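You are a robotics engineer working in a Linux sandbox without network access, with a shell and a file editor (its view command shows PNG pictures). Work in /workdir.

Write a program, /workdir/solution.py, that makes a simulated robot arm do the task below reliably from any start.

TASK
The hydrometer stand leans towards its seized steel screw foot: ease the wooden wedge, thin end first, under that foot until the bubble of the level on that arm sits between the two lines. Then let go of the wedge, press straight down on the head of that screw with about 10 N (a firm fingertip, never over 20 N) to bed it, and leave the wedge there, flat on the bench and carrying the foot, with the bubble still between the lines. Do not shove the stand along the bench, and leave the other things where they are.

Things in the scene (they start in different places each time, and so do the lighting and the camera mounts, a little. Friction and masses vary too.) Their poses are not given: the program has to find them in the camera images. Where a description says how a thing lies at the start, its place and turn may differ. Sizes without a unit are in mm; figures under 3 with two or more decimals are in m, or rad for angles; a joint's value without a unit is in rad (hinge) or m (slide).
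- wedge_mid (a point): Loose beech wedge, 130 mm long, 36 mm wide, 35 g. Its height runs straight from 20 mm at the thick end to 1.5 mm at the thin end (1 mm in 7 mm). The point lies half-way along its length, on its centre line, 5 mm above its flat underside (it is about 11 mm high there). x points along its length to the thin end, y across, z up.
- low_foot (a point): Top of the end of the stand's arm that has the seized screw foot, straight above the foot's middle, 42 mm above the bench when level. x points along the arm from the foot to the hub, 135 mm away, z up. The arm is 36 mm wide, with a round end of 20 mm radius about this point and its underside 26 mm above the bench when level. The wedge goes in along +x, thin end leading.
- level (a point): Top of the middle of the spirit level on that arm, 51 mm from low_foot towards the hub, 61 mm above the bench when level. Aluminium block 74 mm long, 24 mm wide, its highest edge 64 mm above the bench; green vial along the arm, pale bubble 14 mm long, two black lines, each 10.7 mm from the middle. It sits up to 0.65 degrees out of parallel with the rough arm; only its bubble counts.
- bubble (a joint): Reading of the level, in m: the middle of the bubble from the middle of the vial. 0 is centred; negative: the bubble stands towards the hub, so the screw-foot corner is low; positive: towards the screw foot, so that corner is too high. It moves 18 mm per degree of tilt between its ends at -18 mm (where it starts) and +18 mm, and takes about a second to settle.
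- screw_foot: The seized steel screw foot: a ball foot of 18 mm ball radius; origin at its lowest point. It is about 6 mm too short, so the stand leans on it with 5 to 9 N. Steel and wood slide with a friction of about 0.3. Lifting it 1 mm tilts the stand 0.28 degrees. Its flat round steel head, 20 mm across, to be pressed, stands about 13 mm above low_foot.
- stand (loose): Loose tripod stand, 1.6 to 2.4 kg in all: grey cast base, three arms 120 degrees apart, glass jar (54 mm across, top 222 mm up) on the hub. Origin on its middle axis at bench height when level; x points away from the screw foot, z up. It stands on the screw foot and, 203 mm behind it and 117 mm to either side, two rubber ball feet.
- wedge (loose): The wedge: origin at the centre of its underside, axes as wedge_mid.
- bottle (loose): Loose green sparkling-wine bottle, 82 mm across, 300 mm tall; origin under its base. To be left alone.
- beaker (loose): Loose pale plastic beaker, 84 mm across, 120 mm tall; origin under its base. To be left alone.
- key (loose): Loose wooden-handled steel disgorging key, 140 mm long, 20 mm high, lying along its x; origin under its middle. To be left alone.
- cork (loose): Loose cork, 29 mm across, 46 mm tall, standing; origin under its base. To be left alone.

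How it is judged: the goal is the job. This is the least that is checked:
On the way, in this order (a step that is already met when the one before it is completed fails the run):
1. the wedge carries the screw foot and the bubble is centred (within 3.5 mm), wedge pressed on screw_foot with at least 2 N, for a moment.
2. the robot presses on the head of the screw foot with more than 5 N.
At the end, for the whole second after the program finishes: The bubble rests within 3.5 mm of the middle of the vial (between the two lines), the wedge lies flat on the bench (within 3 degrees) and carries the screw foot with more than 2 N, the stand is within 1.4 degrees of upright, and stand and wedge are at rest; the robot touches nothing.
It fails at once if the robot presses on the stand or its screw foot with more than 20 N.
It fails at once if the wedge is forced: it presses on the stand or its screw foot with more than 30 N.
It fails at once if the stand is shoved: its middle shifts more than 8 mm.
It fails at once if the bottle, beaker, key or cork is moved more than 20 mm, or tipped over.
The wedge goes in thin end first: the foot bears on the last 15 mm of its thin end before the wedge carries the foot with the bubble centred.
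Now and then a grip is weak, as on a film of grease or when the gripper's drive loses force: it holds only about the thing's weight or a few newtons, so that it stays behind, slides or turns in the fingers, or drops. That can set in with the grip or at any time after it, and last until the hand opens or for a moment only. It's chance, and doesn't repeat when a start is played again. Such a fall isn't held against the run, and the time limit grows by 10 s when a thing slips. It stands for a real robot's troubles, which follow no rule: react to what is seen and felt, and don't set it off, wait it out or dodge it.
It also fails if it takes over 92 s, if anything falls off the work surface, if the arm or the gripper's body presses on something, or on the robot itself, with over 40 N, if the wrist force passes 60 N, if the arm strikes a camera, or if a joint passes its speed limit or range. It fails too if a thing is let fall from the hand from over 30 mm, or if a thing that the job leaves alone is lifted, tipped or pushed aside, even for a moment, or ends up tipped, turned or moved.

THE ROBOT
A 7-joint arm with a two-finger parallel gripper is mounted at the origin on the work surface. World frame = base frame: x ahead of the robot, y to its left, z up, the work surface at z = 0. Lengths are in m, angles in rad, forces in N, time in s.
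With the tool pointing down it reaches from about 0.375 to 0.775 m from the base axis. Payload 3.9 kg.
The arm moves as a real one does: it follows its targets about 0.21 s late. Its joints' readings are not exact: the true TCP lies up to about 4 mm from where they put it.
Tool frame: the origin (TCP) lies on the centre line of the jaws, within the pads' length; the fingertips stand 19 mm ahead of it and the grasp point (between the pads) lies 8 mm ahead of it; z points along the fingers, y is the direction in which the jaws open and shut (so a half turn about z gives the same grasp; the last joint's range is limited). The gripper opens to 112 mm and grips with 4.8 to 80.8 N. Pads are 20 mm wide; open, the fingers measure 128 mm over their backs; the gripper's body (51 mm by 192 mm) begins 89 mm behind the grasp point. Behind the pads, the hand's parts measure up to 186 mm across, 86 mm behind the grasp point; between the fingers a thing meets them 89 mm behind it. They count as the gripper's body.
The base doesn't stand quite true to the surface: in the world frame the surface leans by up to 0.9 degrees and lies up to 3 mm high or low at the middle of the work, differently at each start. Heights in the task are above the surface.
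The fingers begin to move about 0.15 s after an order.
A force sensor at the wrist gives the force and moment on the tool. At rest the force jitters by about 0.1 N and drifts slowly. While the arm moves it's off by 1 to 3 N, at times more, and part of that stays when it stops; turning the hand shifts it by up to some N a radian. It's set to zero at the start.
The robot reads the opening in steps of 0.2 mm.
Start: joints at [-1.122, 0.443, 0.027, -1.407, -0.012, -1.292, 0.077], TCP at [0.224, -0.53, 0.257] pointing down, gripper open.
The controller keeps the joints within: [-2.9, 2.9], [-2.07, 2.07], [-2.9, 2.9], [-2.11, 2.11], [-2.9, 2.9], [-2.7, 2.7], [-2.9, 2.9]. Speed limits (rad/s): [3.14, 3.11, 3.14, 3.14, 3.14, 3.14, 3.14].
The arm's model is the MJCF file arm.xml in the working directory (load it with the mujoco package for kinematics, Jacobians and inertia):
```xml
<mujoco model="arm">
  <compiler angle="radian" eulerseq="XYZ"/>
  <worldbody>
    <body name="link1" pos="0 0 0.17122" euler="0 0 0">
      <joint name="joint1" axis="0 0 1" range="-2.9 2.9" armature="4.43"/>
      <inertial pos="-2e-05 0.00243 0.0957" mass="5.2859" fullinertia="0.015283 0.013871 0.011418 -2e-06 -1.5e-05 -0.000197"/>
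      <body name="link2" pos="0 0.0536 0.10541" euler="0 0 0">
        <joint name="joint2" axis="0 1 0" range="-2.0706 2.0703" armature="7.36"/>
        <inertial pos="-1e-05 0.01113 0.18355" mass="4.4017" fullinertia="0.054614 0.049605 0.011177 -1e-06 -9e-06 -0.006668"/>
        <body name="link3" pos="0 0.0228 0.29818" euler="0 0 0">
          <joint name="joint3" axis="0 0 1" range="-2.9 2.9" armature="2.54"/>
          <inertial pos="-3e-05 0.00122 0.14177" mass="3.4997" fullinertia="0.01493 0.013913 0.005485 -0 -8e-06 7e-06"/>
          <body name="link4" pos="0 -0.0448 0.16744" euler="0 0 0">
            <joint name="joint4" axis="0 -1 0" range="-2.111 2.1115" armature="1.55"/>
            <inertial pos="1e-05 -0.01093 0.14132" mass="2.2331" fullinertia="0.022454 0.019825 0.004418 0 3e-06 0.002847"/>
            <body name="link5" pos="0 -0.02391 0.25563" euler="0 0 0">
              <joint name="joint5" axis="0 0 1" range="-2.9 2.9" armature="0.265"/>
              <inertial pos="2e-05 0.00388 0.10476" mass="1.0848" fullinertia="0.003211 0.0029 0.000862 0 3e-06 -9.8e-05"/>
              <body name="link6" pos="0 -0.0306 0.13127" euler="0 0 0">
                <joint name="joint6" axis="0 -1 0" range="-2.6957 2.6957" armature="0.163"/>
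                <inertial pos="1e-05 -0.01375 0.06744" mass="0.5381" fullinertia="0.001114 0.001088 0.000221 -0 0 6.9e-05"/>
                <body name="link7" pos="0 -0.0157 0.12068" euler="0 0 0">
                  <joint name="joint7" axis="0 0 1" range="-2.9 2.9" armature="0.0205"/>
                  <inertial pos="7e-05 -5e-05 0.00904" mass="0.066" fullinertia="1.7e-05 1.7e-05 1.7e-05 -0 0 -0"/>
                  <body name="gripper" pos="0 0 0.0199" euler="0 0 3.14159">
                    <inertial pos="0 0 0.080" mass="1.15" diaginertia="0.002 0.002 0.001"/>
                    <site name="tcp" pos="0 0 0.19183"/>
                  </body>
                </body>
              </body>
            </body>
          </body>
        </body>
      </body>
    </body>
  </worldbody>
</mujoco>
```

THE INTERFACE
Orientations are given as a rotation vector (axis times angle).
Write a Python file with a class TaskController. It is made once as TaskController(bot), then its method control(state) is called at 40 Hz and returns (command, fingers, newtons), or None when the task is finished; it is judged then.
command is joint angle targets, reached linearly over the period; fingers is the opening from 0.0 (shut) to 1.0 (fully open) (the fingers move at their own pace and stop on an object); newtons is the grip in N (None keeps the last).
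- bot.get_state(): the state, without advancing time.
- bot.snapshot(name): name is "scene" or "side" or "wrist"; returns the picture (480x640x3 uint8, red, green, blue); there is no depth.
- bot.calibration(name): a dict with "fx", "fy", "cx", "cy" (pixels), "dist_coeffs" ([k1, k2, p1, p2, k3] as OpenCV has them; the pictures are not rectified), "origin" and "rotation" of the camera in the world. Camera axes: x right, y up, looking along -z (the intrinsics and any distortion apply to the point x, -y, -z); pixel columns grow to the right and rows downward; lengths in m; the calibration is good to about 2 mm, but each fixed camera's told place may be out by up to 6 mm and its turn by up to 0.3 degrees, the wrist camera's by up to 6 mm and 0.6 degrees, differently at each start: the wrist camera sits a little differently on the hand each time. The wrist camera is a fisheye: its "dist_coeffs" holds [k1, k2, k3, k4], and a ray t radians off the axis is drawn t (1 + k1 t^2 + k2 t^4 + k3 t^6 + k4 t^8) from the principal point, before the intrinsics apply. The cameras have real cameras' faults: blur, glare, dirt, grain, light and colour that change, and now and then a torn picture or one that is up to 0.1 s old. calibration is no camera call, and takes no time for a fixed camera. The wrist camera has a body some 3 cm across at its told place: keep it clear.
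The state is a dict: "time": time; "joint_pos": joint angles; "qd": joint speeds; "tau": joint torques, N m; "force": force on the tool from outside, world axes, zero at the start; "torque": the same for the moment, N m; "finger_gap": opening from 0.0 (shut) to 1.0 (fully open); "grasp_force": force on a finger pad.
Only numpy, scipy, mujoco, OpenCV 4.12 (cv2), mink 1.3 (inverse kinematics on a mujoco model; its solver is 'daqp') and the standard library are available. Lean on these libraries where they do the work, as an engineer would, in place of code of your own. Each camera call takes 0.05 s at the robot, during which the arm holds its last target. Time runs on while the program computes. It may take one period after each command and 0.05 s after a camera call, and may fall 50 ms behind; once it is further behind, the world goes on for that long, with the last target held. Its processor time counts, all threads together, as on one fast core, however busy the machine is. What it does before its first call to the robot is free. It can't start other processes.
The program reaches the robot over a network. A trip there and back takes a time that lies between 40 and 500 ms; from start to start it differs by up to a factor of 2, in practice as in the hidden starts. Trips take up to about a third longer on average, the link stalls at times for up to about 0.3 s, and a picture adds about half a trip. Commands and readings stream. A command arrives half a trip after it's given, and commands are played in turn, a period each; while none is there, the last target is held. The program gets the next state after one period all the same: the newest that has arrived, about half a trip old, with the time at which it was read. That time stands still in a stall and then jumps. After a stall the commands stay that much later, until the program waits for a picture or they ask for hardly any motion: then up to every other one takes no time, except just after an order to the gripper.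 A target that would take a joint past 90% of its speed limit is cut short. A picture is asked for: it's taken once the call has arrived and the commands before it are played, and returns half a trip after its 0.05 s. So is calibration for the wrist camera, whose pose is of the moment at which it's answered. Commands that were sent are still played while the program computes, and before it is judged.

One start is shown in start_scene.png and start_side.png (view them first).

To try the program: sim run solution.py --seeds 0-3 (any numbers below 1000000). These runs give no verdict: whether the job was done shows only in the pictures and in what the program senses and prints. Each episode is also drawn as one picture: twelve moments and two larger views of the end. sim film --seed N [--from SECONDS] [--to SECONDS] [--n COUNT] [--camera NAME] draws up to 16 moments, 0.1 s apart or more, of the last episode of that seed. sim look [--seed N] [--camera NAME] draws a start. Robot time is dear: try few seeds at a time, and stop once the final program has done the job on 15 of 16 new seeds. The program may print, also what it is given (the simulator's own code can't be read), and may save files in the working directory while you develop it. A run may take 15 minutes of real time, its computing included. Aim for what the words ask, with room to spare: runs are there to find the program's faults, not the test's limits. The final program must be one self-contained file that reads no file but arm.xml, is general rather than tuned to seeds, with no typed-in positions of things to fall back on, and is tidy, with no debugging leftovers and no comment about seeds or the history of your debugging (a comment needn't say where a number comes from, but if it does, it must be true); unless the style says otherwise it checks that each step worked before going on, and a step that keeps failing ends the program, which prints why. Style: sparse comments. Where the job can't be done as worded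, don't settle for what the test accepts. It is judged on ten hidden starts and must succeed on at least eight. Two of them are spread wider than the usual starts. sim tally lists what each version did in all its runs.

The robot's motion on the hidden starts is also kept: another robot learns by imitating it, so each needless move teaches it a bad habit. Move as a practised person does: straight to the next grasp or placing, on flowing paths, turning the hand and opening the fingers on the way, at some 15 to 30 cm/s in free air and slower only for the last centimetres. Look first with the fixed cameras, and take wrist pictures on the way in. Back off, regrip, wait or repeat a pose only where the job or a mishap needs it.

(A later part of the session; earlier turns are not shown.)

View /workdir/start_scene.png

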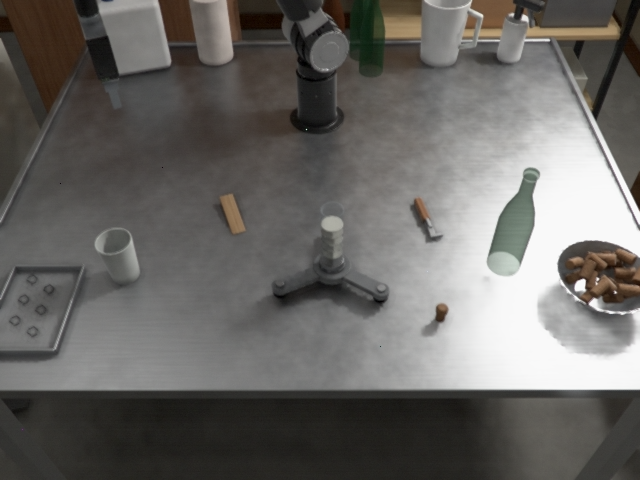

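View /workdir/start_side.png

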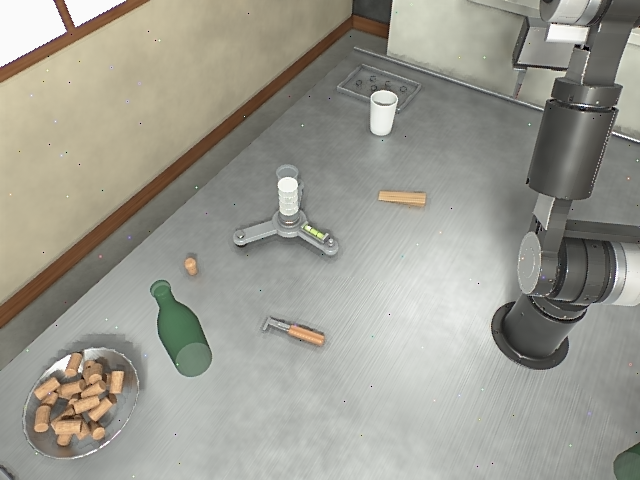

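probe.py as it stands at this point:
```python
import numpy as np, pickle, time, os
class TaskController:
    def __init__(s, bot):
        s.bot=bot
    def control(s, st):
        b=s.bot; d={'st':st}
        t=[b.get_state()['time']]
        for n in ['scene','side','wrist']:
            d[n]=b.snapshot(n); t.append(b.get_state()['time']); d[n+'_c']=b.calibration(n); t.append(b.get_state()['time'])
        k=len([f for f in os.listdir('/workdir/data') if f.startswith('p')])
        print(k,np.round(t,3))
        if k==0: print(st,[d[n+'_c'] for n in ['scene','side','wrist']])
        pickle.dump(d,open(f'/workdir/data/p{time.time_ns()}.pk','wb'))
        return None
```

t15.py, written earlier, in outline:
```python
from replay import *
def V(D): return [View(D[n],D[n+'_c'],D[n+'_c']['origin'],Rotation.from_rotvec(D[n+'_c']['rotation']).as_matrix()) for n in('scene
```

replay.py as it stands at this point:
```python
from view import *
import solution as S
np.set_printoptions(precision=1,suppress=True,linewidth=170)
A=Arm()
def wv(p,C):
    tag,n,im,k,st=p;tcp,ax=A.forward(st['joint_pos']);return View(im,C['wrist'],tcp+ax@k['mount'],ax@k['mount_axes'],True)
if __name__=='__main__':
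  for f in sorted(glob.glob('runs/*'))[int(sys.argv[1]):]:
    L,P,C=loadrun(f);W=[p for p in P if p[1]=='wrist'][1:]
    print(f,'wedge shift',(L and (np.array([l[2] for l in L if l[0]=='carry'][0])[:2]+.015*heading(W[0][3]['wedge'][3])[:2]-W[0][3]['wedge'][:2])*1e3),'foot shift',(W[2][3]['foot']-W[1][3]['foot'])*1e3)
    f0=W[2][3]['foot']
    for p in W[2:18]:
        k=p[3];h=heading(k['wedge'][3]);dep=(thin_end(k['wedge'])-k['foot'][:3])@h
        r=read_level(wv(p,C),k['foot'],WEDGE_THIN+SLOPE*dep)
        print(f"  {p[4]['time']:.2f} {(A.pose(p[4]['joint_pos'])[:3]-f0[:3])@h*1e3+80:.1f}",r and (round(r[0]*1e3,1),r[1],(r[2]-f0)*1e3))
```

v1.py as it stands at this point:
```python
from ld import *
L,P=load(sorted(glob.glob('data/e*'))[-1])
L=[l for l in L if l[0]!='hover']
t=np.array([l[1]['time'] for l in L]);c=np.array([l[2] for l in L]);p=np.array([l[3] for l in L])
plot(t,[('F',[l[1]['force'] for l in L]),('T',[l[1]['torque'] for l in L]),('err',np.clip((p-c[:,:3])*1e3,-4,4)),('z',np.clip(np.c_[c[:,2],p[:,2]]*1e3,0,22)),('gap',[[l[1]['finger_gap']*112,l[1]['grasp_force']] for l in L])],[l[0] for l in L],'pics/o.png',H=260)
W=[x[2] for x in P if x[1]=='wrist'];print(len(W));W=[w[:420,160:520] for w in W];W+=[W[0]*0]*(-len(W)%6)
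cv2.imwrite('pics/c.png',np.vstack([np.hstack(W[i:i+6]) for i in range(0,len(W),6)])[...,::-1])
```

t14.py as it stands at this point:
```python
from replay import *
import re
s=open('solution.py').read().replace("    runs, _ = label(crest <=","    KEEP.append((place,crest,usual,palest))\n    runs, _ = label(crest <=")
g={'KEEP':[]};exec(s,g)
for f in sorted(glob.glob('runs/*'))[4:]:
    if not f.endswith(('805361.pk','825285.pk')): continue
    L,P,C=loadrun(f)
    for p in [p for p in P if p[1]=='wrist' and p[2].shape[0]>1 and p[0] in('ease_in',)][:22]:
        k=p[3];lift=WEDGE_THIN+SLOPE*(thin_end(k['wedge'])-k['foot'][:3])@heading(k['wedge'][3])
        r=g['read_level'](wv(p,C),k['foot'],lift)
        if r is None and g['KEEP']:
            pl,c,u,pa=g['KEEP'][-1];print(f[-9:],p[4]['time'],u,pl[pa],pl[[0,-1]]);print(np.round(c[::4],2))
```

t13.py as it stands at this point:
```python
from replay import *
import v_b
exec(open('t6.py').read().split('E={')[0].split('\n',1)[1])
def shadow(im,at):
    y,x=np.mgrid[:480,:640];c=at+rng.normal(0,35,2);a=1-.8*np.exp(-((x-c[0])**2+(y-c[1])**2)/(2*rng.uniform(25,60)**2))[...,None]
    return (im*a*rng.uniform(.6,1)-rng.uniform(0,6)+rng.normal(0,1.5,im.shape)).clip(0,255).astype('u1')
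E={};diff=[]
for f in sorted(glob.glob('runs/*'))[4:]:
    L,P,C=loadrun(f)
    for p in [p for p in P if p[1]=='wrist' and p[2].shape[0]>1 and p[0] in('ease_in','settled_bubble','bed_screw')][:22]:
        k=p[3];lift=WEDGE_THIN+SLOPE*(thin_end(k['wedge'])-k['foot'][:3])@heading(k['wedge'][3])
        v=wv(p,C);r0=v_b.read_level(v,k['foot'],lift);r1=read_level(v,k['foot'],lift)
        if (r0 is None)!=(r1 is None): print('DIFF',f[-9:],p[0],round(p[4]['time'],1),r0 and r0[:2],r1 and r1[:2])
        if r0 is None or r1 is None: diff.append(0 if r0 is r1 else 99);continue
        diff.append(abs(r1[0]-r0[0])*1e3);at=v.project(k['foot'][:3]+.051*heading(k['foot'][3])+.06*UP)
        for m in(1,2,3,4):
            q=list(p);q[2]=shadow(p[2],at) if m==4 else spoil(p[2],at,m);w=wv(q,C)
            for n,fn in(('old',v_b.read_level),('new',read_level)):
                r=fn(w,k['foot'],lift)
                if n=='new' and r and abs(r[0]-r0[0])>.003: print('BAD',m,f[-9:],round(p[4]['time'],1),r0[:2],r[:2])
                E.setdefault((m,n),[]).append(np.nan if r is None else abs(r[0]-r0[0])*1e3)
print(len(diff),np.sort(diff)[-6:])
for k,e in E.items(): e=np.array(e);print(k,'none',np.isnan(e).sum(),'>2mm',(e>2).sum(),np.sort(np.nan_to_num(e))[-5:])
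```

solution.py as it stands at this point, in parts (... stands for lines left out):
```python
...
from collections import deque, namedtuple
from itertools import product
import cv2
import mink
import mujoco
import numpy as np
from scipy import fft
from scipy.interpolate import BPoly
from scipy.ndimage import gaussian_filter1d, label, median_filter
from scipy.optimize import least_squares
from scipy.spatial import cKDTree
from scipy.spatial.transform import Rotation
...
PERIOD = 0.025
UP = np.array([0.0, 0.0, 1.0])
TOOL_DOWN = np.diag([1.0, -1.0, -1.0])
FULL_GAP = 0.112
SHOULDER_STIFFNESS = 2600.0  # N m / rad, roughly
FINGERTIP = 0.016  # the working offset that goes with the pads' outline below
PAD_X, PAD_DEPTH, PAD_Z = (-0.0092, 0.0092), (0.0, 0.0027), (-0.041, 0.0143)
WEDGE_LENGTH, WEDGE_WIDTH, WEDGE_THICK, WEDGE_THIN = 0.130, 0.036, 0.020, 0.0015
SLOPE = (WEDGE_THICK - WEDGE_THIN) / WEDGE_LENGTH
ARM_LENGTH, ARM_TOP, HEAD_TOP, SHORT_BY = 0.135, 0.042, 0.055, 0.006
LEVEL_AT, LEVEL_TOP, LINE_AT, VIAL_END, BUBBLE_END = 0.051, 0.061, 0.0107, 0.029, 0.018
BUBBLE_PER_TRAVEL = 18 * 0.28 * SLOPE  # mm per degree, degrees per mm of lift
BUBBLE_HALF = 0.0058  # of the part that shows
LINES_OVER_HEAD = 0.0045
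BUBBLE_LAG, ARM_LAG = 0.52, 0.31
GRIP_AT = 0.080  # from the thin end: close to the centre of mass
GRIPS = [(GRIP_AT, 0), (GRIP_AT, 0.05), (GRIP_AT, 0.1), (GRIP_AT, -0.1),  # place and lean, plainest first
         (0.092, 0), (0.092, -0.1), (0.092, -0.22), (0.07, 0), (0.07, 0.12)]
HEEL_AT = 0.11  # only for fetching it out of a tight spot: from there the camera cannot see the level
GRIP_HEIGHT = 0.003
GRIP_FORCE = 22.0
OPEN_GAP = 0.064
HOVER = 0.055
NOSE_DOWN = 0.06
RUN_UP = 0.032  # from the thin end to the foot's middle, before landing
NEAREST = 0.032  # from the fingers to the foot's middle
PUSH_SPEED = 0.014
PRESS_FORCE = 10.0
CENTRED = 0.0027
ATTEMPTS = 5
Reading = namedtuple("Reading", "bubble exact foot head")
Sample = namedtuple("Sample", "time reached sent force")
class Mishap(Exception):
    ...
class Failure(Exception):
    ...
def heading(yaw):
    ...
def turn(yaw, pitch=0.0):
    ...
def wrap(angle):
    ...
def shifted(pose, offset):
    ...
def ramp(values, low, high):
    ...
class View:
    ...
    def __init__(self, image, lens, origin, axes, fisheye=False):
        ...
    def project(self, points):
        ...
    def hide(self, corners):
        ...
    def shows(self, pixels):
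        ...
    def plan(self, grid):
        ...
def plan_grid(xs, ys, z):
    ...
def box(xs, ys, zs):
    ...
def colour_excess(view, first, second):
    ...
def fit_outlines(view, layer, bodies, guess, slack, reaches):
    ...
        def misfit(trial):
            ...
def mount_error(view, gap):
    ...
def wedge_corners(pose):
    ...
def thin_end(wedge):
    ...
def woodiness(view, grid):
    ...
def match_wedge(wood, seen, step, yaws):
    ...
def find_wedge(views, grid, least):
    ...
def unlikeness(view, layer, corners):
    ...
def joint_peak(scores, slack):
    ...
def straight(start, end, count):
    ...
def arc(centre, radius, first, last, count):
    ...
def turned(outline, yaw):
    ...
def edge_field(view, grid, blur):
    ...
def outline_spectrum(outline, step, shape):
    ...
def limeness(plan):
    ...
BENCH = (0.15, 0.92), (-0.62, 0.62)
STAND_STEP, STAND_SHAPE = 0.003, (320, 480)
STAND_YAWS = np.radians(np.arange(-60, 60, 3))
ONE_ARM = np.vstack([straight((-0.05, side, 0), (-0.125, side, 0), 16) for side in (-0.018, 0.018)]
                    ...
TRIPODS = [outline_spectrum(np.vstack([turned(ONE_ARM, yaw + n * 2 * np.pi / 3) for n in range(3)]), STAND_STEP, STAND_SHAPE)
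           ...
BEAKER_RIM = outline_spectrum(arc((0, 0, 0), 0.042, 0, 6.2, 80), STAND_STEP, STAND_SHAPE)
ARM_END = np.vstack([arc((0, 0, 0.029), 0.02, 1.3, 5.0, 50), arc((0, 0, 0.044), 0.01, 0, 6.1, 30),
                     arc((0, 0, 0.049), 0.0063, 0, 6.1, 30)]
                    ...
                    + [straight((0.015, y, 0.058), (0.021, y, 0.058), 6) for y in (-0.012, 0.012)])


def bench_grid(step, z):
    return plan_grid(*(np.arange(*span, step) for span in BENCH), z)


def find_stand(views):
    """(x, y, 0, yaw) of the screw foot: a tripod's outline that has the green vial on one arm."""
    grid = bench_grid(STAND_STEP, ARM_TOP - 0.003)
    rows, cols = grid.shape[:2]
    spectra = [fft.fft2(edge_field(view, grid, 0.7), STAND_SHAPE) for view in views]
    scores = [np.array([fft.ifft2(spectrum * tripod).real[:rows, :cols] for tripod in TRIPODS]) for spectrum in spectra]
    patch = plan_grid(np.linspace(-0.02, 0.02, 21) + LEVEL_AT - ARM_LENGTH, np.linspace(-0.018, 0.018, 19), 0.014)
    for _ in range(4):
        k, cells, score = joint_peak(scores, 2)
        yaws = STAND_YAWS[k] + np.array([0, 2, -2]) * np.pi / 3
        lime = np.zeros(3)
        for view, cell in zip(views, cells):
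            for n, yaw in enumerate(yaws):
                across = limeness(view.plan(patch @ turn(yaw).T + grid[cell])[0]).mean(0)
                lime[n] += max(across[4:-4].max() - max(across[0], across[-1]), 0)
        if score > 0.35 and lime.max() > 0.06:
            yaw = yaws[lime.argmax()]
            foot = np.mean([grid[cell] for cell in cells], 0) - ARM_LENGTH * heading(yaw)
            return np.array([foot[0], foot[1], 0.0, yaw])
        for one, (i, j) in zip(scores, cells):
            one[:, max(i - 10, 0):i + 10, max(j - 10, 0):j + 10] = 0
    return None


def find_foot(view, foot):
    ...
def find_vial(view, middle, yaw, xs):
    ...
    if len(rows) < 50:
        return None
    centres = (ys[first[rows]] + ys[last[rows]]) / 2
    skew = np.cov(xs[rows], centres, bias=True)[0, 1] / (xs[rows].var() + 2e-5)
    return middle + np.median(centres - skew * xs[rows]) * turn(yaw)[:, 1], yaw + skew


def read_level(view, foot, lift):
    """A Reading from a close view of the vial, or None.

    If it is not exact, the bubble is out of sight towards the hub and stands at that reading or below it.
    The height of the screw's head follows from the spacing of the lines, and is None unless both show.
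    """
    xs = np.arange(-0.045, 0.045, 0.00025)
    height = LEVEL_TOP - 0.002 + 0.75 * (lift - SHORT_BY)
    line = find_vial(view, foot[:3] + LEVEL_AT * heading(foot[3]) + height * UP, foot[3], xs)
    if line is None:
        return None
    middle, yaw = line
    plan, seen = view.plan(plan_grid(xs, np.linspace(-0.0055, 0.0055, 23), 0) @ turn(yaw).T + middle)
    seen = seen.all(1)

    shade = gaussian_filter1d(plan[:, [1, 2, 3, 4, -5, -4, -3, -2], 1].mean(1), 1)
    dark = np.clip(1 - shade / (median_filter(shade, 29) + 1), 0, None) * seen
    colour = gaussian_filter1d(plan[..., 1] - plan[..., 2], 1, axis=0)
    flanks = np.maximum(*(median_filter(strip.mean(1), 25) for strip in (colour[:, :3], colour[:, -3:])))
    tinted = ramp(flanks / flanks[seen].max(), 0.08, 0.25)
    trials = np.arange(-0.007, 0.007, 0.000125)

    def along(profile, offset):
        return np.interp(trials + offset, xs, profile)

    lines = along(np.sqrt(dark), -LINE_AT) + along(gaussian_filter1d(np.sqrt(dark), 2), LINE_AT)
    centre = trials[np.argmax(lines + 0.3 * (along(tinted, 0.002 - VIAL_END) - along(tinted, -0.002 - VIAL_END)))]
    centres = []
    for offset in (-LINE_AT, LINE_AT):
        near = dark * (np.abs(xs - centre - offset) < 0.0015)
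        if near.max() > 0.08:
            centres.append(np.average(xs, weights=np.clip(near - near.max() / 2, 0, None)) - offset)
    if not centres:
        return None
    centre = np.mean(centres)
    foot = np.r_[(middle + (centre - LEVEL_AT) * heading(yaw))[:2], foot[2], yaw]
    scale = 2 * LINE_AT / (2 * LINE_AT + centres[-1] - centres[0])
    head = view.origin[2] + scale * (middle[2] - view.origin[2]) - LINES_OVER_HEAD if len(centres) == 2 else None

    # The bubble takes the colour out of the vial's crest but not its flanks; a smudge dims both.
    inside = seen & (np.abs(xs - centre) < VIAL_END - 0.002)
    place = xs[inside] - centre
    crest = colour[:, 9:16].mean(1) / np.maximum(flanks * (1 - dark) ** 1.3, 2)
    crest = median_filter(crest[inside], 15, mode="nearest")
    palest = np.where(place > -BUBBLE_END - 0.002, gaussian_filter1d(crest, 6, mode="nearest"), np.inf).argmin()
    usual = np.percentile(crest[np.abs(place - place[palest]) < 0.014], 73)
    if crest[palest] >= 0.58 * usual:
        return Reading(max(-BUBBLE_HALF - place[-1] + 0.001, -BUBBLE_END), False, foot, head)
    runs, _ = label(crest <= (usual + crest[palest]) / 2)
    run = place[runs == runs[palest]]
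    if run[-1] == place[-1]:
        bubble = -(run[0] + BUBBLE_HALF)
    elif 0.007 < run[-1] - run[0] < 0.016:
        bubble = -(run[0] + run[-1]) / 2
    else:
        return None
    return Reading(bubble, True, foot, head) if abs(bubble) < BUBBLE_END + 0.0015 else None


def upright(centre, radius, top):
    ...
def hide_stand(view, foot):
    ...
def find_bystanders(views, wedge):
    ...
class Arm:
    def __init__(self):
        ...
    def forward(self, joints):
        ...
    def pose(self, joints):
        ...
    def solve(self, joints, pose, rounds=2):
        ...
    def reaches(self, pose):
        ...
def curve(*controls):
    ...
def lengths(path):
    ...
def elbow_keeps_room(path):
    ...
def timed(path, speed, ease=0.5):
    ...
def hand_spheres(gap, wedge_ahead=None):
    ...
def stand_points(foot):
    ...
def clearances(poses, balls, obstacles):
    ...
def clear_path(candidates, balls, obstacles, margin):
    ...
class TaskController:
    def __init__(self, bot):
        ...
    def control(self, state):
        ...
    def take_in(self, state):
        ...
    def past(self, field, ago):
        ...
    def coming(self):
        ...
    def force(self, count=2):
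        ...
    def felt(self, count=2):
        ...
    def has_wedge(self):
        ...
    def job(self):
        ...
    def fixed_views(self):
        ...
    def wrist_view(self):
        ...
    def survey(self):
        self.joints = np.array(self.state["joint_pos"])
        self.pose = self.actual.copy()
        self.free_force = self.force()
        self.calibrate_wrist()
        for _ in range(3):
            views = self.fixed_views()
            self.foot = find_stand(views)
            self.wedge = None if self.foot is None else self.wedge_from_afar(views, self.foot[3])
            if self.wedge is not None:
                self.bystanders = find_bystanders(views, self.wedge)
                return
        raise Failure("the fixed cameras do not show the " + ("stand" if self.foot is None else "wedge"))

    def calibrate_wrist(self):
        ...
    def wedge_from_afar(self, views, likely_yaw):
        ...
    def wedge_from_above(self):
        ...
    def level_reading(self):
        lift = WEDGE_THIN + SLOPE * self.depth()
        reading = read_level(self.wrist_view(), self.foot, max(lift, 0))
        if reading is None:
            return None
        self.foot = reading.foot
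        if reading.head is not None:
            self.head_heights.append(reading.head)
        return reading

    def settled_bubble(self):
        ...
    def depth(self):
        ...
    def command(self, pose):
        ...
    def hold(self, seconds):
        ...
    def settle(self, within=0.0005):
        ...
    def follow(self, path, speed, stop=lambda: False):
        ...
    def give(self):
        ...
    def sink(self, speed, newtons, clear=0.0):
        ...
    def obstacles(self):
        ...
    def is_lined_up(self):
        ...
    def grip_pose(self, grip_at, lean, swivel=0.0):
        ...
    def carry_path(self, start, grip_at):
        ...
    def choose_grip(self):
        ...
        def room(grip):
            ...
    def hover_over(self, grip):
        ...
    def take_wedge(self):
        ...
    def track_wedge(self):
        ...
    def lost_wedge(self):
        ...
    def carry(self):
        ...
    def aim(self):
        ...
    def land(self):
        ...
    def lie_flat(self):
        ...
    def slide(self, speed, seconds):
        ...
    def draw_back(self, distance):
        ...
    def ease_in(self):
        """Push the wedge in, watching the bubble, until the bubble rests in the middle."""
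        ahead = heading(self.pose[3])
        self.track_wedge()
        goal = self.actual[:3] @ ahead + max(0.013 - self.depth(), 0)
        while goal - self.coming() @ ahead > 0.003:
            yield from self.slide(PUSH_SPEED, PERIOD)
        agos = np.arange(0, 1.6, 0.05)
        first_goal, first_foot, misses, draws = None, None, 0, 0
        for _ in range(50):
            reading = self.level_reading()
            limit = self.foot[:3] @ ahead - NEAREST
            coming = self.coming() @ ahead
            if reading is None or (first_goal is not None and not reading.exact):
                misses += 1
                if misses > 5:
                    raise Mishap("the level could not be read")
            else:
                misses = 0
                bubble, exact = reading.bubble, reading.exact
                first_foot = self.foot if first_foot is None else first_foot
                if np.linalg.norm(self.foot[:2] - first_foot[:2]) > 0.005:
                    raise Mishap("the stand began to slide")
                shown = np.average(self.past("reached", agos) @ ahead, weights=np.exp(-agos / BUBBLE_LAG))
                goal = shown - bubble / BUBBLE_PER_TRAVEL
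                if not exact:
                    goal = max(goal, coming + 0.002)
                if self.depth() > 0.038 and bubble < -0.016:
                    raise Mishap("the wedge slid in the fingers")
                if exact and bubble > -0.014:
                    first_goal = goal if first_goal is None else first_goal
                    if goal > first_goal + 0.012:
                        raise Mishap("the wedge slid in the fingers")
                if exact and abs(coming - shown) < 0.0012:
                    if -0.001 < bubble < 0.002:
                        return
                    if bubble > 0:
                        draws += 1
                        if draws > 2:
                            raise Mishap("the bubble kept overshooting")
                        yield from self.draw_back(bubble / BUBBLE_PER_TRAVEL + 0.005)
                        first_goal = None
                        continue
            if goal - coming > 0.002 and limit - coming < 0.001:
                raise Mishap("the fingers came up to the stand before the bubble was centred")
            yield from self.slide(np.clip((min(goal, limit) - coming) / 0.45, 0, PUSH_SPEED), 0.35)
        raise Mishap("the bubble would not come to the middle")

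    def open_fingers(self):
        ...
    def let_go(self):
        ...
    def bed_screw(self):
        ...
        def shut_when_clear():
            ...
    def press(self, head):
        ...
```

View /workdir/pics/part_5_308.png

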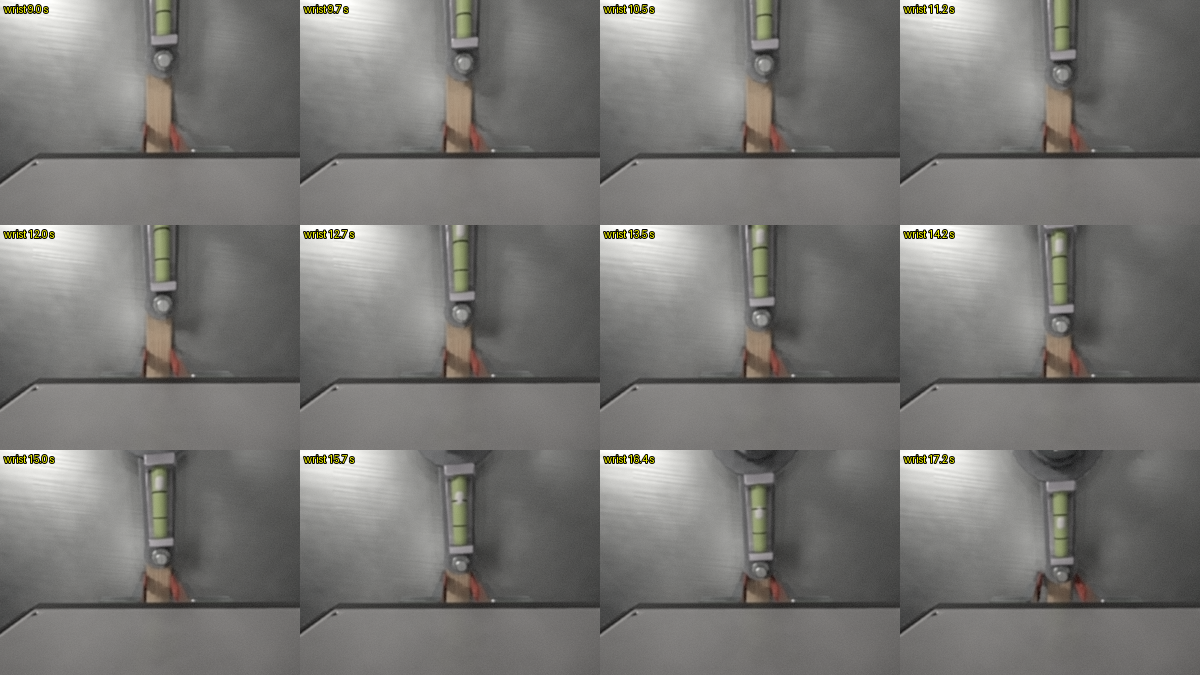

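```bash
cd /workdir && cp solution.py v_f.py && python -m pyflakes solution.py 2>/dev/null; sim run solution.py --seeds 400-415 | grep -v drawn
```

```text
seed 400: ran (23.57 s, 0.65 s of it while the program computed)
  peaks (forces smoothed over 0.04 s; joint_speed as a share of its limit): {'wrist_N': 12.64, 'joint_speed': 0.19}
  printed:
    Done: the screw is bedded and the bubble rests at -0.5 mm
seed 401: ran (30.67 s, 0.81 s of it while the program computed)
  peaks (forces smoothed over 0.04 s; joint_speed as a share of its limit): {'wrist_N': 14.95, 'joint_speed': 0.34}
  printed:
    At 8.2 s the wedge slipped out of the fingers
    Done: the screw is bedded and the bubble rests at -0.3 mm
seed 402: ran (28.03 s, 0.75 s of it while the program computed)
  peaks (forces smoothed over 0.04 s; joint_speed as a share of its limit): {'wrist_N': 11.58, 'joint_speed': 0.28}
  printed:
    Done: the screw is bedded and the bubble rests at -0.7 mm
seed 403: ran (25.27 s, 0.66 s of it while the program computed)
  peaks (forces smoothed over 0.04 s; joint_speed as a share of its limit): {'wrist_N': 12.83, 'joint_speed': 0.26}
  printed:
    Done: the screw is bedded and the bubble rests at -0.6 mm
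seed 404: ran (25.09 s, 0.46 s of it while the program computed)
  peaks (forces smoothed over 0.04 s; joint_speed as a share of its limit): {'wrist_N': 12.92, 'joint_speed': 0.43}
  printed:
    Done: the screw is bedded and the bubble rests at -0.1 mm
seed 405: ran (2.57 s, 0.33 s of it while the program computed)
  peaks (forces smoothed over 0.04 s; joint_speed as a share of its limit): {'wrist_N': 0.15, 'joint_speed': 0.0}
  printed:
    Stopped: the fixed cameras do not show the stand
seed 406: ran (25.0 s, 0.52 s of it while the program computed)
  peaks (forces smoothed over 0.04 s; joint_speed as a share of its limit): {'wrist_N': 17.82, 'joint_speed': 0.23}
  printed:
    Done: the screw is bedded and the bubble rests at -1.0 mm
seed 407: ran (25.85 s, 0.6 s of it while the program computed)
  peaks (forces smoothed over 0.04 s; joint_speed as a share of its limit): {'wrist_N': 13.39, 'joint_speed': 0.28}
  printed:
    Done: the screw is bedded and the bubble rests at +0.0 mm
seed 408: ran (34.22 s, 0.62 s of it while the program computed)
  peaks (forces smoothed over 0.04 s; joint_speed as a share of its limit): {'wrist_N': 15.08, 'joint_speed': 0.74}
  printed:
    At 14.9 s the level could not be read
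    At 20.8 s the level could not be read
    Done: the screw is bedded and the bubble rests at +0.1 mm
seed 409: ran (26.48 s, 0.82 s of it while the program computed)
  peaks (forces smoothed over 0.04 s; joint_speed as a share of its limit): {'wrist_N': 12.67, 'joint_speed': 0.22}
  printed:
    Done: the screw is bedded and the bubble rests at -0.3 mm
seed 410: ran (24.54 s, 0.46 s of it while the program computed)
  peaks (forces smoothed over 0.04 s; joint_speed as a share of its limit): {'wrist_N': 14.2, 'joint_speed': 0.21}
  printed:
    Done: the screw is bedded and the bubble rests at +0.1 mm
seed 411: ran (26.58 s, 0.7 s of it while the program computed)
  peaks (forces smoothed over 0.04 s; joint_speed as a share of its limit): {'wrist_N': 13.08, 'joint_speed': 0.34}
  printed:
    Done: the screw is bedded and the bubble rests at -0.2 mm
seed 412: ran (23.59 s, 1.11 s of it while the program computed)
  peaks (forces smoothed over 0.04 s; joint_speed as a share of its limit): {'wrist_N': 10.56, 'joint_speed': 0.33}
  printed:
    Done: the screw is bedded and the bubble rests at +0.9 mm
seed 413: ran (23.13 s, 0.58 s of it while the program computed)
  peaks (forces smoothed over 0.04 s; joint_speed as a share of its limit): {'wrist_N': 11.63, 'joint_speed': 0.19}
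  printed:
    Done: the screw is bedded and the bubble rests at +0.0 mm
seed 414: ran (26.16 s, 1.09 s of it while the program computed)
  peaks (forces smoothed over 0.04 s; joint_speed as a share of its limit): {'wrist_N': 13.6, 'joint_speed': 0.26}
  printed:
    Done: the screw is bedded and the bubble rests at +0.2 mm
seed 415: ran (23.46 s, 0.44 s of it while the program computed)
  peaks (forces smoothed over 0.04 s; joint_speed as a share of its limit): {'wrist_N': 12.92, 'joint_speed': 0.3}
  printed:
    Done: the screw is bedded and the bubble rests at +0.0 mm
16 run
```

```bash
cd /workdir && sim run probe.py --seeds 405 | head -1; sim film --seed 408 --from 11 --to 24 --n 12 --camera wrist; cat > t20.py <<'E'
from t15 import *
D=DS[-1];cv2.imwrite('pics/o.png',np.hstack([D['scene'],D['side']])[...,::-1])
s=open('solution.py').read().replace("        if score > 0.35 and lime","        print(round(score,2),[round(float(x[k][c]),2) for x,c in zip(scores,cells)],[grid[c][:2]*1e3 for c in cells],lime*100)\n        if score > 0.35 and lime")
g={};exec(s,g)
for D in DS[-26:]: g['find_stand'](V(D));print()
E
python t20.py | grep .
```

View /workdir/pics/o.png

View /workdir/pics/part_6_408.png

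```text
seed 405: ran (1.72 s)
picture: /workdir/pics/part_6_408.png
0.54 [0.64, 0.44] [array([651., -56.]), array([651., -50.])] [28.5  1.7  1.1]
0.59 [0.74, 0.44] [array([681.,  -2.]), array([693.,  -2.])] [16.9  0.2  0. ]
0.54 [0.65, 0.44] [array([651., -56.]), array([651., -50.])] [27.5  0.4  0.4]
0.58 [0.62, 0.55] [array([597.,  79.]), array([588.,  91.])] [30.8  0.3  0. ]
0.54 [0.54, 0.54] [array([714.,   7.]), array([711.,   7.])] [35.5  0.4  0.2]
0.58 [0.59, 0.57] [array([705., -68.]), array([708., -56.])] [37.9  0.9  0. ]
0.59 [0.65, 0.54] [array([648.,  67.]), array([660.,  76.])] [20.2  0.   0.5]
0.56 [0.51, 0.62] [array([672., -38.]), array([672., -32.])] [10.1  0.9  0.2]
0.64 [0.63, 0.65] [array([597.,  82.]), array([606.,  82.])] [7.6 0.1 0. ]
0.57 [0.56, 0.57] [array([669., -62.]), array([657., -56.])] [36.   0.3  0. ]
0.54 [0.55, 0.53] [array([597., 190.]), array([585., 178.])] [22.8  0.   0.4]
0.62 [0.61, 0.63] [array([633.,  82.]), array([624.,  91.])] [17.   0.1  0. ]
0.52 [0.54, 0.51] [array([570., -74.]), array([570., -62.])] [33.   0.2  0.2]
0.55 [0.51, 0.58] [array([612.,  28.]), array([609.,  31.])] [37.6  0.3  0.2]
0.47 [0.5, 0.44] [array([ 621., -146.]), array([ 627., -134.])] [21.1  0.2  0.8]
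0.52 [0.51, 0.54] [array([ 678., -155.]), array([ 690., -149.])] [13.6  0.3  0. ]
0.56 [0.48, 0.63] [array([615., 103.]), array([624., 103.])] [33.9  0.8  0.3]
0.66 [0.69, 0.64] [array([648., 142.]), array([654., 136.])] [14.8  1.8  0. ]
0.55 [0.65, 0.46] [array([714., -53.]), array([720., -41.])] [33.4  0.   0.1]
0.68 [0.7, 0.66] [array([648.,  -5.]), array([648., -14.])] [33.8  0.   0. ]
0.61 [0.68, 0.54] [array([615.,  97.]), array([612.,  91.])] [33.1  0.4  0.2]
0.54 [0.52, 0.55] [array([651.,  43.]), array([657.,  49.])] [33.7  0.8  0.5]
0.51 [0.4, 0.62] [array([591.,  49.]), array([582.,  49.])] [17.2  1.   1.4]
0.63 [0.66, 0.6] [array([600.,  52.]), array([600.,  58.])] [42.3  0.2  0.3]
0.54 [0.55, 0.53] [array([ 603., -149.]), array([ 591., -137.])] [16.6  0.6  0.3]
0.56 [0.6, 0.52] [array([693., -44.]), array([693., -47.])] [5.1 0.1 0. ]
0.44 [0.48, 0.41] [array([723., -53.]), array([723., -65.])] [6.5 0.6 0.5]
```

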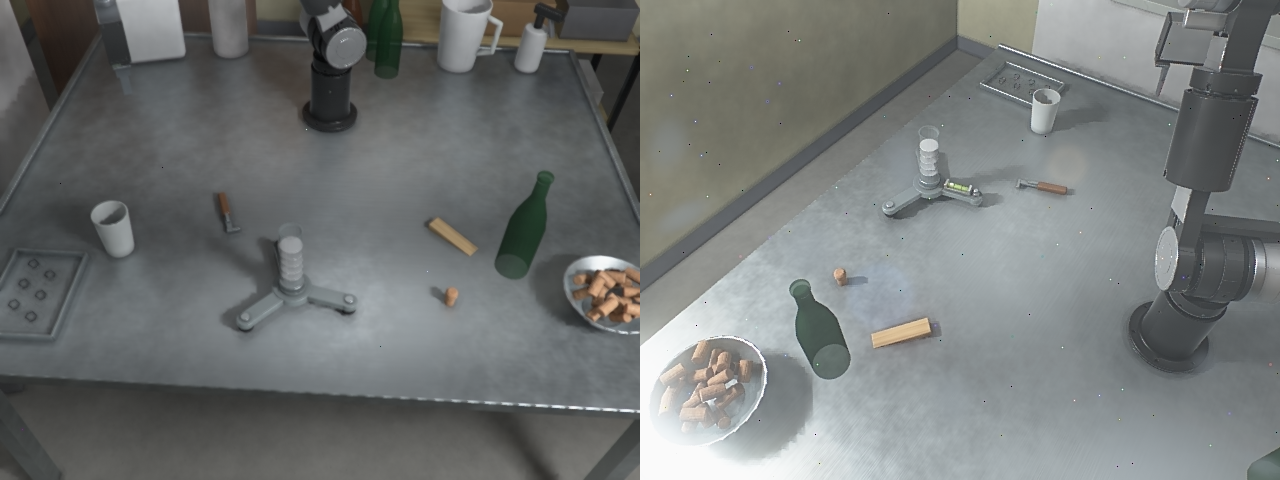

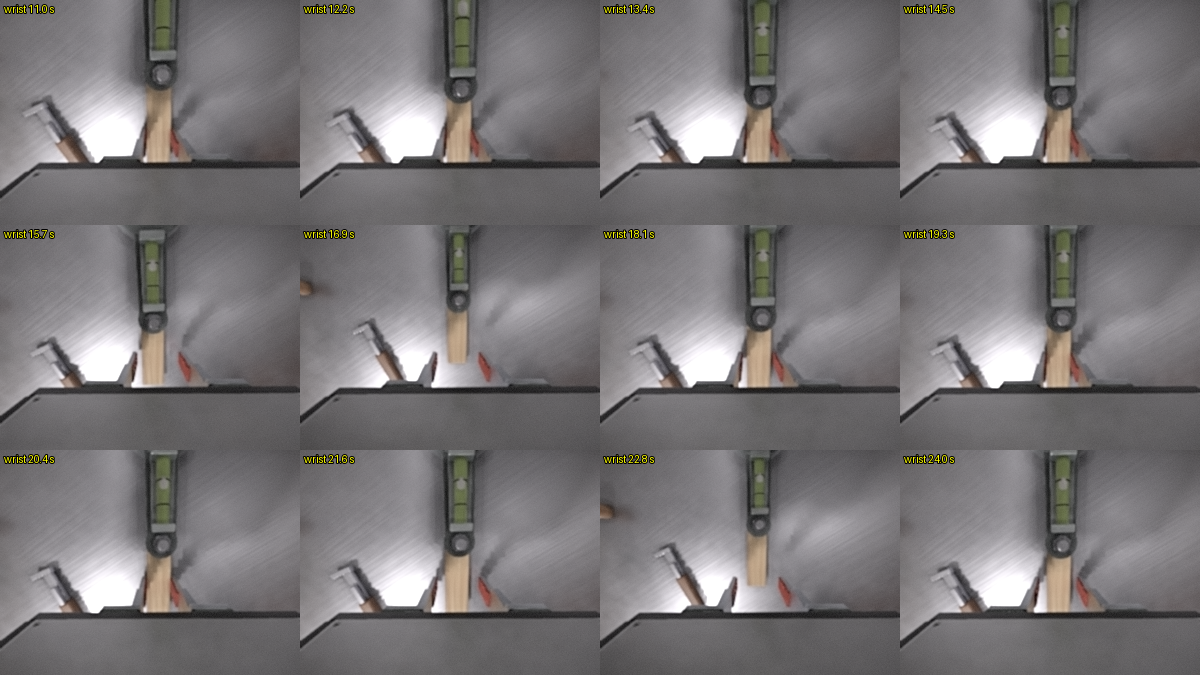

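```bash
cd /workdir && cat solution.py dbg_tail.py > dbg.py; sim run dbg.py --seeds 408; cat > t21.py <<'E'
from replay import *
s=open('solution.py').read().replace("    if crest[palest] >=","    KEEP.append((place,crest,usual,palest))\n    if crest[palest] >=")
g={'KEEP':[]};exec(s,g)
L,P,C=loadrun(sorted(glob.glob('runs/*'))[-1]);ims=[]
for p in [p for p in P if p[1]=='wrist' and p[2].shape[0]>1 and p[0] in('ease_in',)][:14]:
    k=p[3];lift=WEDGE_THIN+SLOPE*(thin_end(k['wedge'])-k['foot'][:3])@heading(k['wedge'][3]);g['KEEP'].clear()
    r=g['read_level'](wv(p,C),k['foot'],lift);print(round(p[4]['time'],1),r and r[:2])
    ims.append(cv2.resize(p[2][:200,290:370],None,fx=2,fy=2))
    if g['KEEP']: pl,c,u,pa=g['KEEP'][-1];print('  ',round(u,2),round(pl[pa]*1e3,1),round(pl[-1]*1e3,1),(c[::4]*10).round().astype(int))
cv2.imwrite('pics/o.png',np.hstack(ims)[...,::-1])
E
python t21.py
```

View /workdir/pics/o.png

```text
seed 408: ran (23.22 s, 0.64 s of it while the program computed)
  peaks (forces smoothed over 0.04 s; joint_speed as a share of its limit): {'wrist_N': 10.64, 'joint_speed': 0.32}
  printed:
    /workdir/runs/r1799223276871765385.pk
    mount [  85.   -12.9 -174.3] aim shift [  1.2 -12.6   0.    0. ] foot [ 0.522  0.089 -0.007 -0.576] posture [ 0.06 -1.  ]
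    bench -6.5 -> -1.9
    head err -1.4 off [-0.6 -0.7] press 10.4 stand moved [-0.2  2.2]
    Done: the screw is bedded and the bubble rests at +0.6 mm
    hover_over@0.0 take_wedge@3.3 carry@5.4 land@8.6 ease_in@10.5 open_fingers@15.8 bed_screw@16.3 settled_bubble@17.8 press@18.0 bed_screw@20.5 settled_bubble@21.5 @21.8
    reads  5.6:x 9.8:-13.3 12.6:x 17.5:x 21.9:x 24.1:-1.4 24.9:x 25.1:0.2 25.5:0.6 25.5:0.5 25.7:0.3 25.7:0.6
seed 408 drawn, picture: /workdir/pics/film_100_408.png
1 run
12.6 None
   1.14 -10.6 4.9 [10  9  9  9  9  9  9 10 10 10 10 10 10 11 11 11  3  3 12 12 11 11 11 11 11 12 12 12 12 12 11 11]
13.1 (np.float64(-0.01331892214765791), True)
   1.0 8.8 8.8 [ 9  9  9  9  9  9  9  9  9  9  9  9  9 10 11 11  6  6  7  9  9 10 10 10 10 10 10 10 10 10 10 10  9  8  7  5]
13.6 None
   1.11 7.0 11.5 [ 7  8  9  9  9  9  9  9  9  9  9  9  9 10 10  3  3 11 11 11 11 11 11 11 11 11 11 10 10 10 10 10  6  3  3  3  5 20 20]
14.0 None
   0.99 6.0 16.2 [ 8  8  9  9  9  9  9  9  9  9  9  9  9  9  9  9  4  4  7  8  9  9 10 10 10  9  9  9  9  8  4  4  3  3  3  4  7 10 12 12 11 10 10  9]
14.5 None
   0.9 -10.7 20.3 [12 11 11 10  9  9  9  9  9 10 10 10  9  9  6  2  1  1  5  6  6  7  7  7  7  7  5  5  4  4  4  3  3  3  3  5  5  5  7  7 10 10 10  9  9  9  9 10]
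15.0 (np.float64(-0.0013519655048268879), True)
   0.88 2.6 22.1 [12 11 10 10  7  7  7  7  7  7  7  7  6  6  6  3  2  2  6  6  6  7  7  6  5  4  3  3  3  3  3  3  3  6  9  9  9  8 10 11 11 11 10  9  9  9  9 10 11 11]
15.5 None
   0.81 -11.2 22.8 [11 11 11 10  9  8  8  8  8  9  9  9  8  6  3  0  0  0  5  5  5  5  6  6  4  4  4  4  3  3  3  4  8 10 10 10 11 11 11 11 11 11 11 10 10 10 10 10 10 11]
16.0 (np.float64(0.00021646751233828695), True)
   0.92 0.0 22.8 [ 8  8  8  8  8  7  7  7  8  9  9  9  7  6  4  3  3  5  8  8  8  7  6  3  3  3  3  3  3  3  3  4  8  9  9 10 11 11 10 10 11 11 11 11 11 10 10 10 10 11]
```

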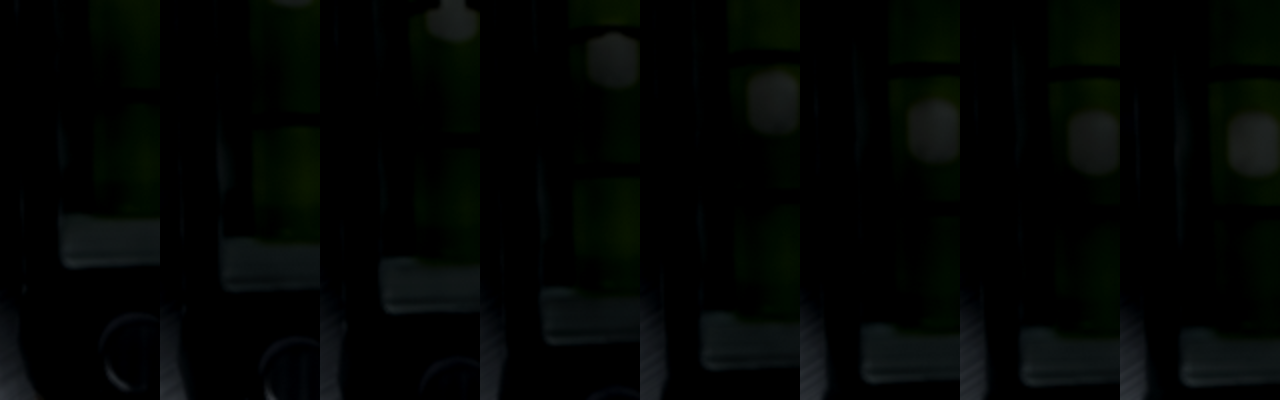

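```bash
cd /workdir && cat t6.py | head -20; cat > t22.py <<'E'
from replay import *
import v_b
exec(open('t6.py').read().split('E={')[0].split('\n',1)[1])
exec('def shadow'+open('t13.py').read().split('def shadow')[1].split('E={}')[0])
def black(im,at):
    g=np.median(im[max(int(at[1])-15,0):max(int(at[1]),0)+15,int(at[0])-6:int(at[0])+6,1])+1
    return (shadow(im,at)*(rng.uniform(35,60)/g)-rng.uniform(5,12)).clip(0,255).astype('u1')
base=open('solution.py').read()
old='    crest = colour[:, 9:16].mean(1) / np.maximum(flanks * (1 - dark) ** 1.3, 2)\n'
pre='''    blue = gaussian_filter1d(plan[..., 2], 1, axis=0)
    gain = np.clip(blue[:, 9:16].mean(1) - (blue[:, :3].mean(1) + blue[:, -3:].mean(1)) / 2, 0, None)
    tint = np.clip(colour[:, 9:16].mean(1), 0, None)
'''
VAR={'cur':old,
 'sat':pre+'    crest = (tint + 2) / (tint + 2 + gain)\n',
 'sat4':pre+'    crest = (tint + 4) / (tint + 4 + 1.5*gain)\n',
 'lim':pre+'    crest = (tint + 1) / (np.minimum(flanks * (1 - dark) ** 1.3, tint + 2 * gain) + 1)\n',
 'lim2':pre+'    crest = (tint + 2) / (np.minimum(flanks, tint + 2 * gain) + 2)\n',
}
F={}
for n,v in VAR.items(): g={};exec(base.replace(old,v),g);F[n]=g['read_level']
E={};fs=sorted(glob.glob('runs/*'))[4:]
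for f in fs:
    L,P,C=loadrun(f)
    for p in [p for p in P if p[1]=='wrist' and p[2].shape[0]>1 and p[0] in('ease_in','settled_bubble','bed_screw')][:22]:
        k=p[3];lift=WEDGE_THIN+SLOPE*(thin_end(k['wedge'])-k['foot'][:3])@heading(k['wedge'][3])
        v=wv(p,C)
        if f==fs[-1]: print(round(p[4]['time'],1),[(lambda r:r and (round(float(r[0])*1e3,1),r[1]))(fn(v,k['foot'],lift)) for fn in F.values()]);continue
        r0=v_b.read_level(v,k['foot'],lift)
        if r0 is None: continue
        at=v.project(k['foot'][:3]+.051*heading(k['foot'][3])+.06*UP)
        for m in range(6):
            q=list(p);q[2]=p[2] if m==0 else shadow(p[2],at) if m==4 else black(p[2],at) if m==5 else spoil(p[2],at,m);w=wv(q,C)
            for n,fn in F.items():
                r=fn(w,k['foot'],lift)
                E.setdefault((m,n),[]).append(np.nan if r is None else (r[0]-r0[0])*1e3)
for k,e in sorted(E.items()): e=np.array(e);a=np.abs(e);print(k,'none',np.isnan(e).sum(),'>2mm',(a>2).sum(),'bias',round(np.nanmedian(e),2),np.sort(np.nan_to_num(a))[-5:])
E
python t22.py
```

```text
from replay import *
rng=np.random.default_rng(0)
def spoil(im,at,mode):
    im=im.astype('f4');y,x=np.mgrid[:480,:640]
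    if mode==1:
        c=at+rng.normal(0,25,2);a=.85*np.exp(-((x-c[0])**2+(y-c[1])**2)/(2*rng.uniform(25,50)**2))[...,None]
        im=im*(1-a)+a*np.median(im.reshape(-1,3),0)*1.2
    if mode==2: im=im*.45*[1.1,1,.85]+rng.normal(0,5,im.shape)
    if mode==3: im=cv2.GaussianBlur(im,(0,0),2)*1.6*[.9,1,1.1]
    return im.clip(0,255).astype('u1')
E={m:[] for m in range(4)};F={m:[] for m in range(4)}
for f in sorted(glob.glob('runs/*')):
    L,P,C=loadrun(f);W=[p for p in P if p[1]=='wrist' and p[2].shape[0]>1][1:]
    if 'carry' not in [l[0] for l in L]: continue
    print(f[-12:],'wedge shift',(np.array([l[2] for l in L if l[0]=='carry'][0])[:2]+.015*heading(W[0][3]['wedge'][3])[:2]-W[0][3]['wedge'][:2])*1e3,'foot shift',(W[2][3]['foot']-W[1][3]['foot'])[:2]*1e3)
    p=W[1];f0=find_foot(wv(p,C),p[3]['foot'])
    for m in (1,1,1,2,3):
        q=list(p);q[2]=spoil(p[2],wv(p,C).project(f0[:3]+.05*UP),m);r=find_foot(wv(q,C),p[3]['foot']);F[m].append(np.nan if r is None else np.linalg.norm(r-f0)*1e3)
    line=[]
    for p in W[2:16]:
12.6 [None, (-9.7, False), (-9.7, False), (-9.7, False), (-9.7, False)]
13.1 [(-13.3, True), (-13.6, True), (-13.6, True), (-13.3, True), (-13.3, True)]
13.6 [None, (-10.8, True), (-10.8, True), None, None]
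14.0 [None, (-6.8, True), (-6.7, True), None, (-7.1, True)]
14.5 [None, (-3.8, True), (-3.8, True), (-4.1, True), (-4.1, True)]
15.0 [(-1.4, True), (-1.4, True), (-1.4, True), (-1.5, True), (-1.4, True)]
15.5 [None, (-0.0, True), (-0.0, True), (-0.3, True), (-0.3, True)]
16.0 [(0.2, True), (0.2, True), (0.1, True), (0.2, True), (0.2, True)]
17.9 [(0.6, True), (0.8, True), (0.9, True), (0.6, True), (0.4, True)]
18.1 [(0.5, True), (0.8, True), (0.8, True), (0.5, True), (0.5, True)]
21.7 [(0.3, True), (0.5, True), (0.5, True), (0.3, True), (0.3, True)]
21.9 [(0.6, True), (0.7, True), (0.7, True), (0.6, True), (0.5, True)]
(0, 'cur') none 0 >2mm 0 bias 0.0 [0.5 0.5 0.8 0.8 0.8]
(0, 'lim') none 0 >2mm 0 bias 0.0 [1.  1.  1.5 1.8 1.9]
(0, 'lim2') none 0 >2mm 1 bias 0.0 [1.  1.5 1.5 1.8 2. ]
(0, 'sat') none 0 >2mm 0 bias 0.0 [1.  1.5 1.8 1.9 2. ]
(0, 'sat4') none 0 >2mm 0 bias 0.0 [1.  1.5 1.5 1.8 2. ]
(1, 'cur') none 3 >2mm 2 bias -0.0 [1.7 1.7 1.8 2.  2.8]
(1, 'lim') none 2 >2mm 3 bias -0.0 [1.8 1.8 2.  2.5 2.8]
(1, 'lim2') none 2 >2mm 2 bias -0.01 [1.7 2.  2.  2.  2.8]
(1, 'sat') none 0 >2mm 0 bias -0.03 [1.2 1.4 1.7 1.8 2. ]
(1, 'sat4') none 0 >2mm 0 bias -0.02 [1.2 1.7 1.7 1.8 2. ]
(2, 'cur') none 3 >2mm 0 bias -0.01 [0.8 0.9 1.2 1.2 1.3]
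(2, 'lim') none 2 >2mm 0 bias -0.01 [1.2 1.3 1.3 1.4 1.8]
(2, 'lim2') none 2 >2mm 1 bias -0.01 [1.3 1.3 1.3 1.3 2. ]
(2, 'sat') none 2 >2mm 0 bias -0.04 [1.  1.  1.6 1.8 1.8]
(2, 'sat4') none 2 >2mm 1 bias -0.02 [1.  1.  1.3 1.8 2. ]
(3, 'cur') none 0 >2mm 0 bias -0.02 [0.5 0.6 1.  1.  1.9]
(3, 'lim') none 0 >2mm 0 bias -0.02 [0.5 0.6 1.  1.  1.9]
(3, 'lim2') none 0 >2mm 0 bias -0.02 [1.  1.2 1.2 1.5 1.9]
(3, 'sat') none 0 >2mm 0 bias -0.03 [0.9 1.5 1.5 1.7 1.7]
(3, 'sat4') none 0 >2mm 0 bias -0.03 [0.9 1.3 1.3 1.9 1.9]
(4, 'cur') none 8 >2mm 4 bias -0.0 [ 1.7  2.   2.2 10.9 27.1]
(4, 'lim') none 6 >2mm 3 bias -0.0 [1.6 1.9 2.  2.  2.9]
(4, 'lim2') none 5 >2mm 2 bias -0.01 [1.5 1.5 1.6 2.  2.9]
(4, 'sat') none 4 >2mm 2 bias -0.03 [1.2 1.7 1.8 2.  2.9]
(4, 'sat4') none 4 >2mm 1 bias -0.01 [1.2 1.5 1.8 2.  2.9]
(5, 'cur') none 145 >2mm 19 bias -0.03 [15.4 16.  18.2 20.8 27.6]
(5, 'lim') none 138 >2mm 11 bias -0.1 [ 6.8  7.2 12.5 13.6 18.2]
(5, 'lim2') none 134 >2mm 16 bias -0.12 [13.6 13.6 13.7 17.1 18.2]
(5, 'sat') none 130 >2mm 7 bias -0.12 [ 6.8  7.3  9.6 10.6 18.2]
(5, 'sat4') none 130 >2mm 7 bias -0.08 [ 6.8  7.3  9.6 10.6 18.2]
```

```bash
cd /workdir && python - <<'E'
s=open('solution.py').read()
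def R(a,b):
    global s
    assert s.count(a)==1,a
    s=s.replace(a,b)
R('''    # The bubble takes the colour out of the vial's crest but not its flanks; a smudge dims both.
''','''    # The bubble whitens the vial's crest but not its flanks; lines, shadows and smudges act on both.
''')
R('''    crest = colour[:, 9:16].mean(1) / np.maximum(flanks * (1 - dark) ** 1.3, 2)
    crest = median_filter(crest[inside], 15, mode="nearest")
''','''    blue = gaussian_filter1d(plan[..., 2], 1, axis=0)
    white = np.clip(blue[:, 9:16].mean(1) - blue[:, [0, 1, 2, -3, -2, -1]].mean(1), 0, None)
    green = np.clip(colour[:, 9:16].mean(1), 0, None) + 2
    crest = median_filter((green / (green + white))[inside], 15, mode="nearest")
''')
R("if score > 0.35 and lime.max() > 0.06:","if score > 0.35 and lime.max() > 0.015 + 1.5 * np.median(lime):")
R('''                    raise Mishap("the level could not be read")
''','''                    raise Mishap("the level could not be read")
                if first_goal is None:
                    goal = max(goal, coming + 0.0015)
''')
open('solution.py','w').write(s)
E
cat > t23.py <<'E'
from t15 import *
import v_f
for D in DS:
    a,b=v_f.find_stand(V(D)),find_stand(V(D))
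    if a is None or np.abs(a-b).max()>0: print(a is not None and a*1e3,b*1e3)
print(len(DS))
E
python t23.py
python - <<'E'
import re
t=open('/workdir/t22.py').read()
t=t.replace("F={}\n","""VAR={}
a=base.index('def read_level');b=base.index('def upright');body=base[a:b];parts=body.split('return None')
import collections;CNT=collections.Counter()
body=''.join(p+f'return CNT.update([{i}])' for i,p in enumerate(parts[:-1]))+parts[-1]
F={}
for n,src in {'new':base[:a]+body+base[b:],'thr':base.replace('0.12 * peak.max(), 3)','0.12 * peak.max(), 1.5)')}.items(): g={'CNT':CNT};exec(src,g);F[n]=g['read_level']
""")+"print(CNT)\n"
open('/workdir/t24.py','w').write(t)
E
python t24.py | tail -14
```

```text
[588.7 -73.1   0.  104.7] [561.  -73.6   0.  209.4]
50
21.9 [(0.7, True), (0.7, True)]
(0, 'new') none 0 >2mm 0 bias 0.0 [1.  1.5 1.8 1.9 2. ]
(0, 'thr') none 0 >2mm 0 bias 0.0 [1.  1.5 1.8 1.9 2. ]
(1, 'new') none 0 >2mm 0 bias -0.03 [1.2 1.4 1.7 1.8 2. ]
(1, 'thr') none 0 >2mm 0 bias -0.03 [1.2 1.4 1.7 1.8 2. ]
(2, 'new') none 2 >2mm 0 bias -0.04 [1.  1.  1.6 1.8 1.8]
(2, 'thr') none 2 >2mm 0 bias -0.04 [1.  1.  1.6 1.8 1.8]
(3, 'new') none 0 >2mm 0 bias -0.03 [0.9 1.5 1.5 1.7 1.7]
(3, 'thr') none 0 >2mm 0 bias -0.03 [0.9 1.5 1.5 1.7 1.7]
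(4, 'new') none 4 >2mm 2 bias -0.03 [1.2 1.7 1.8 2.  2.9]
(4, 'thr') none 3 >2mm 1 bias -0.03 [1.2 1.7 1.8 1.8 2.9]
(5, 'new') none 130 >2mm 7 bias -0.12 [ 6.8  7.3  9.6 10.6 18.2]
(5, 'thr') none 128 >2mm 9 bias -0.13 [ 9.6 10.6 17.7 17.7 18.2]
Counter({0: 134, 2: 2})
```

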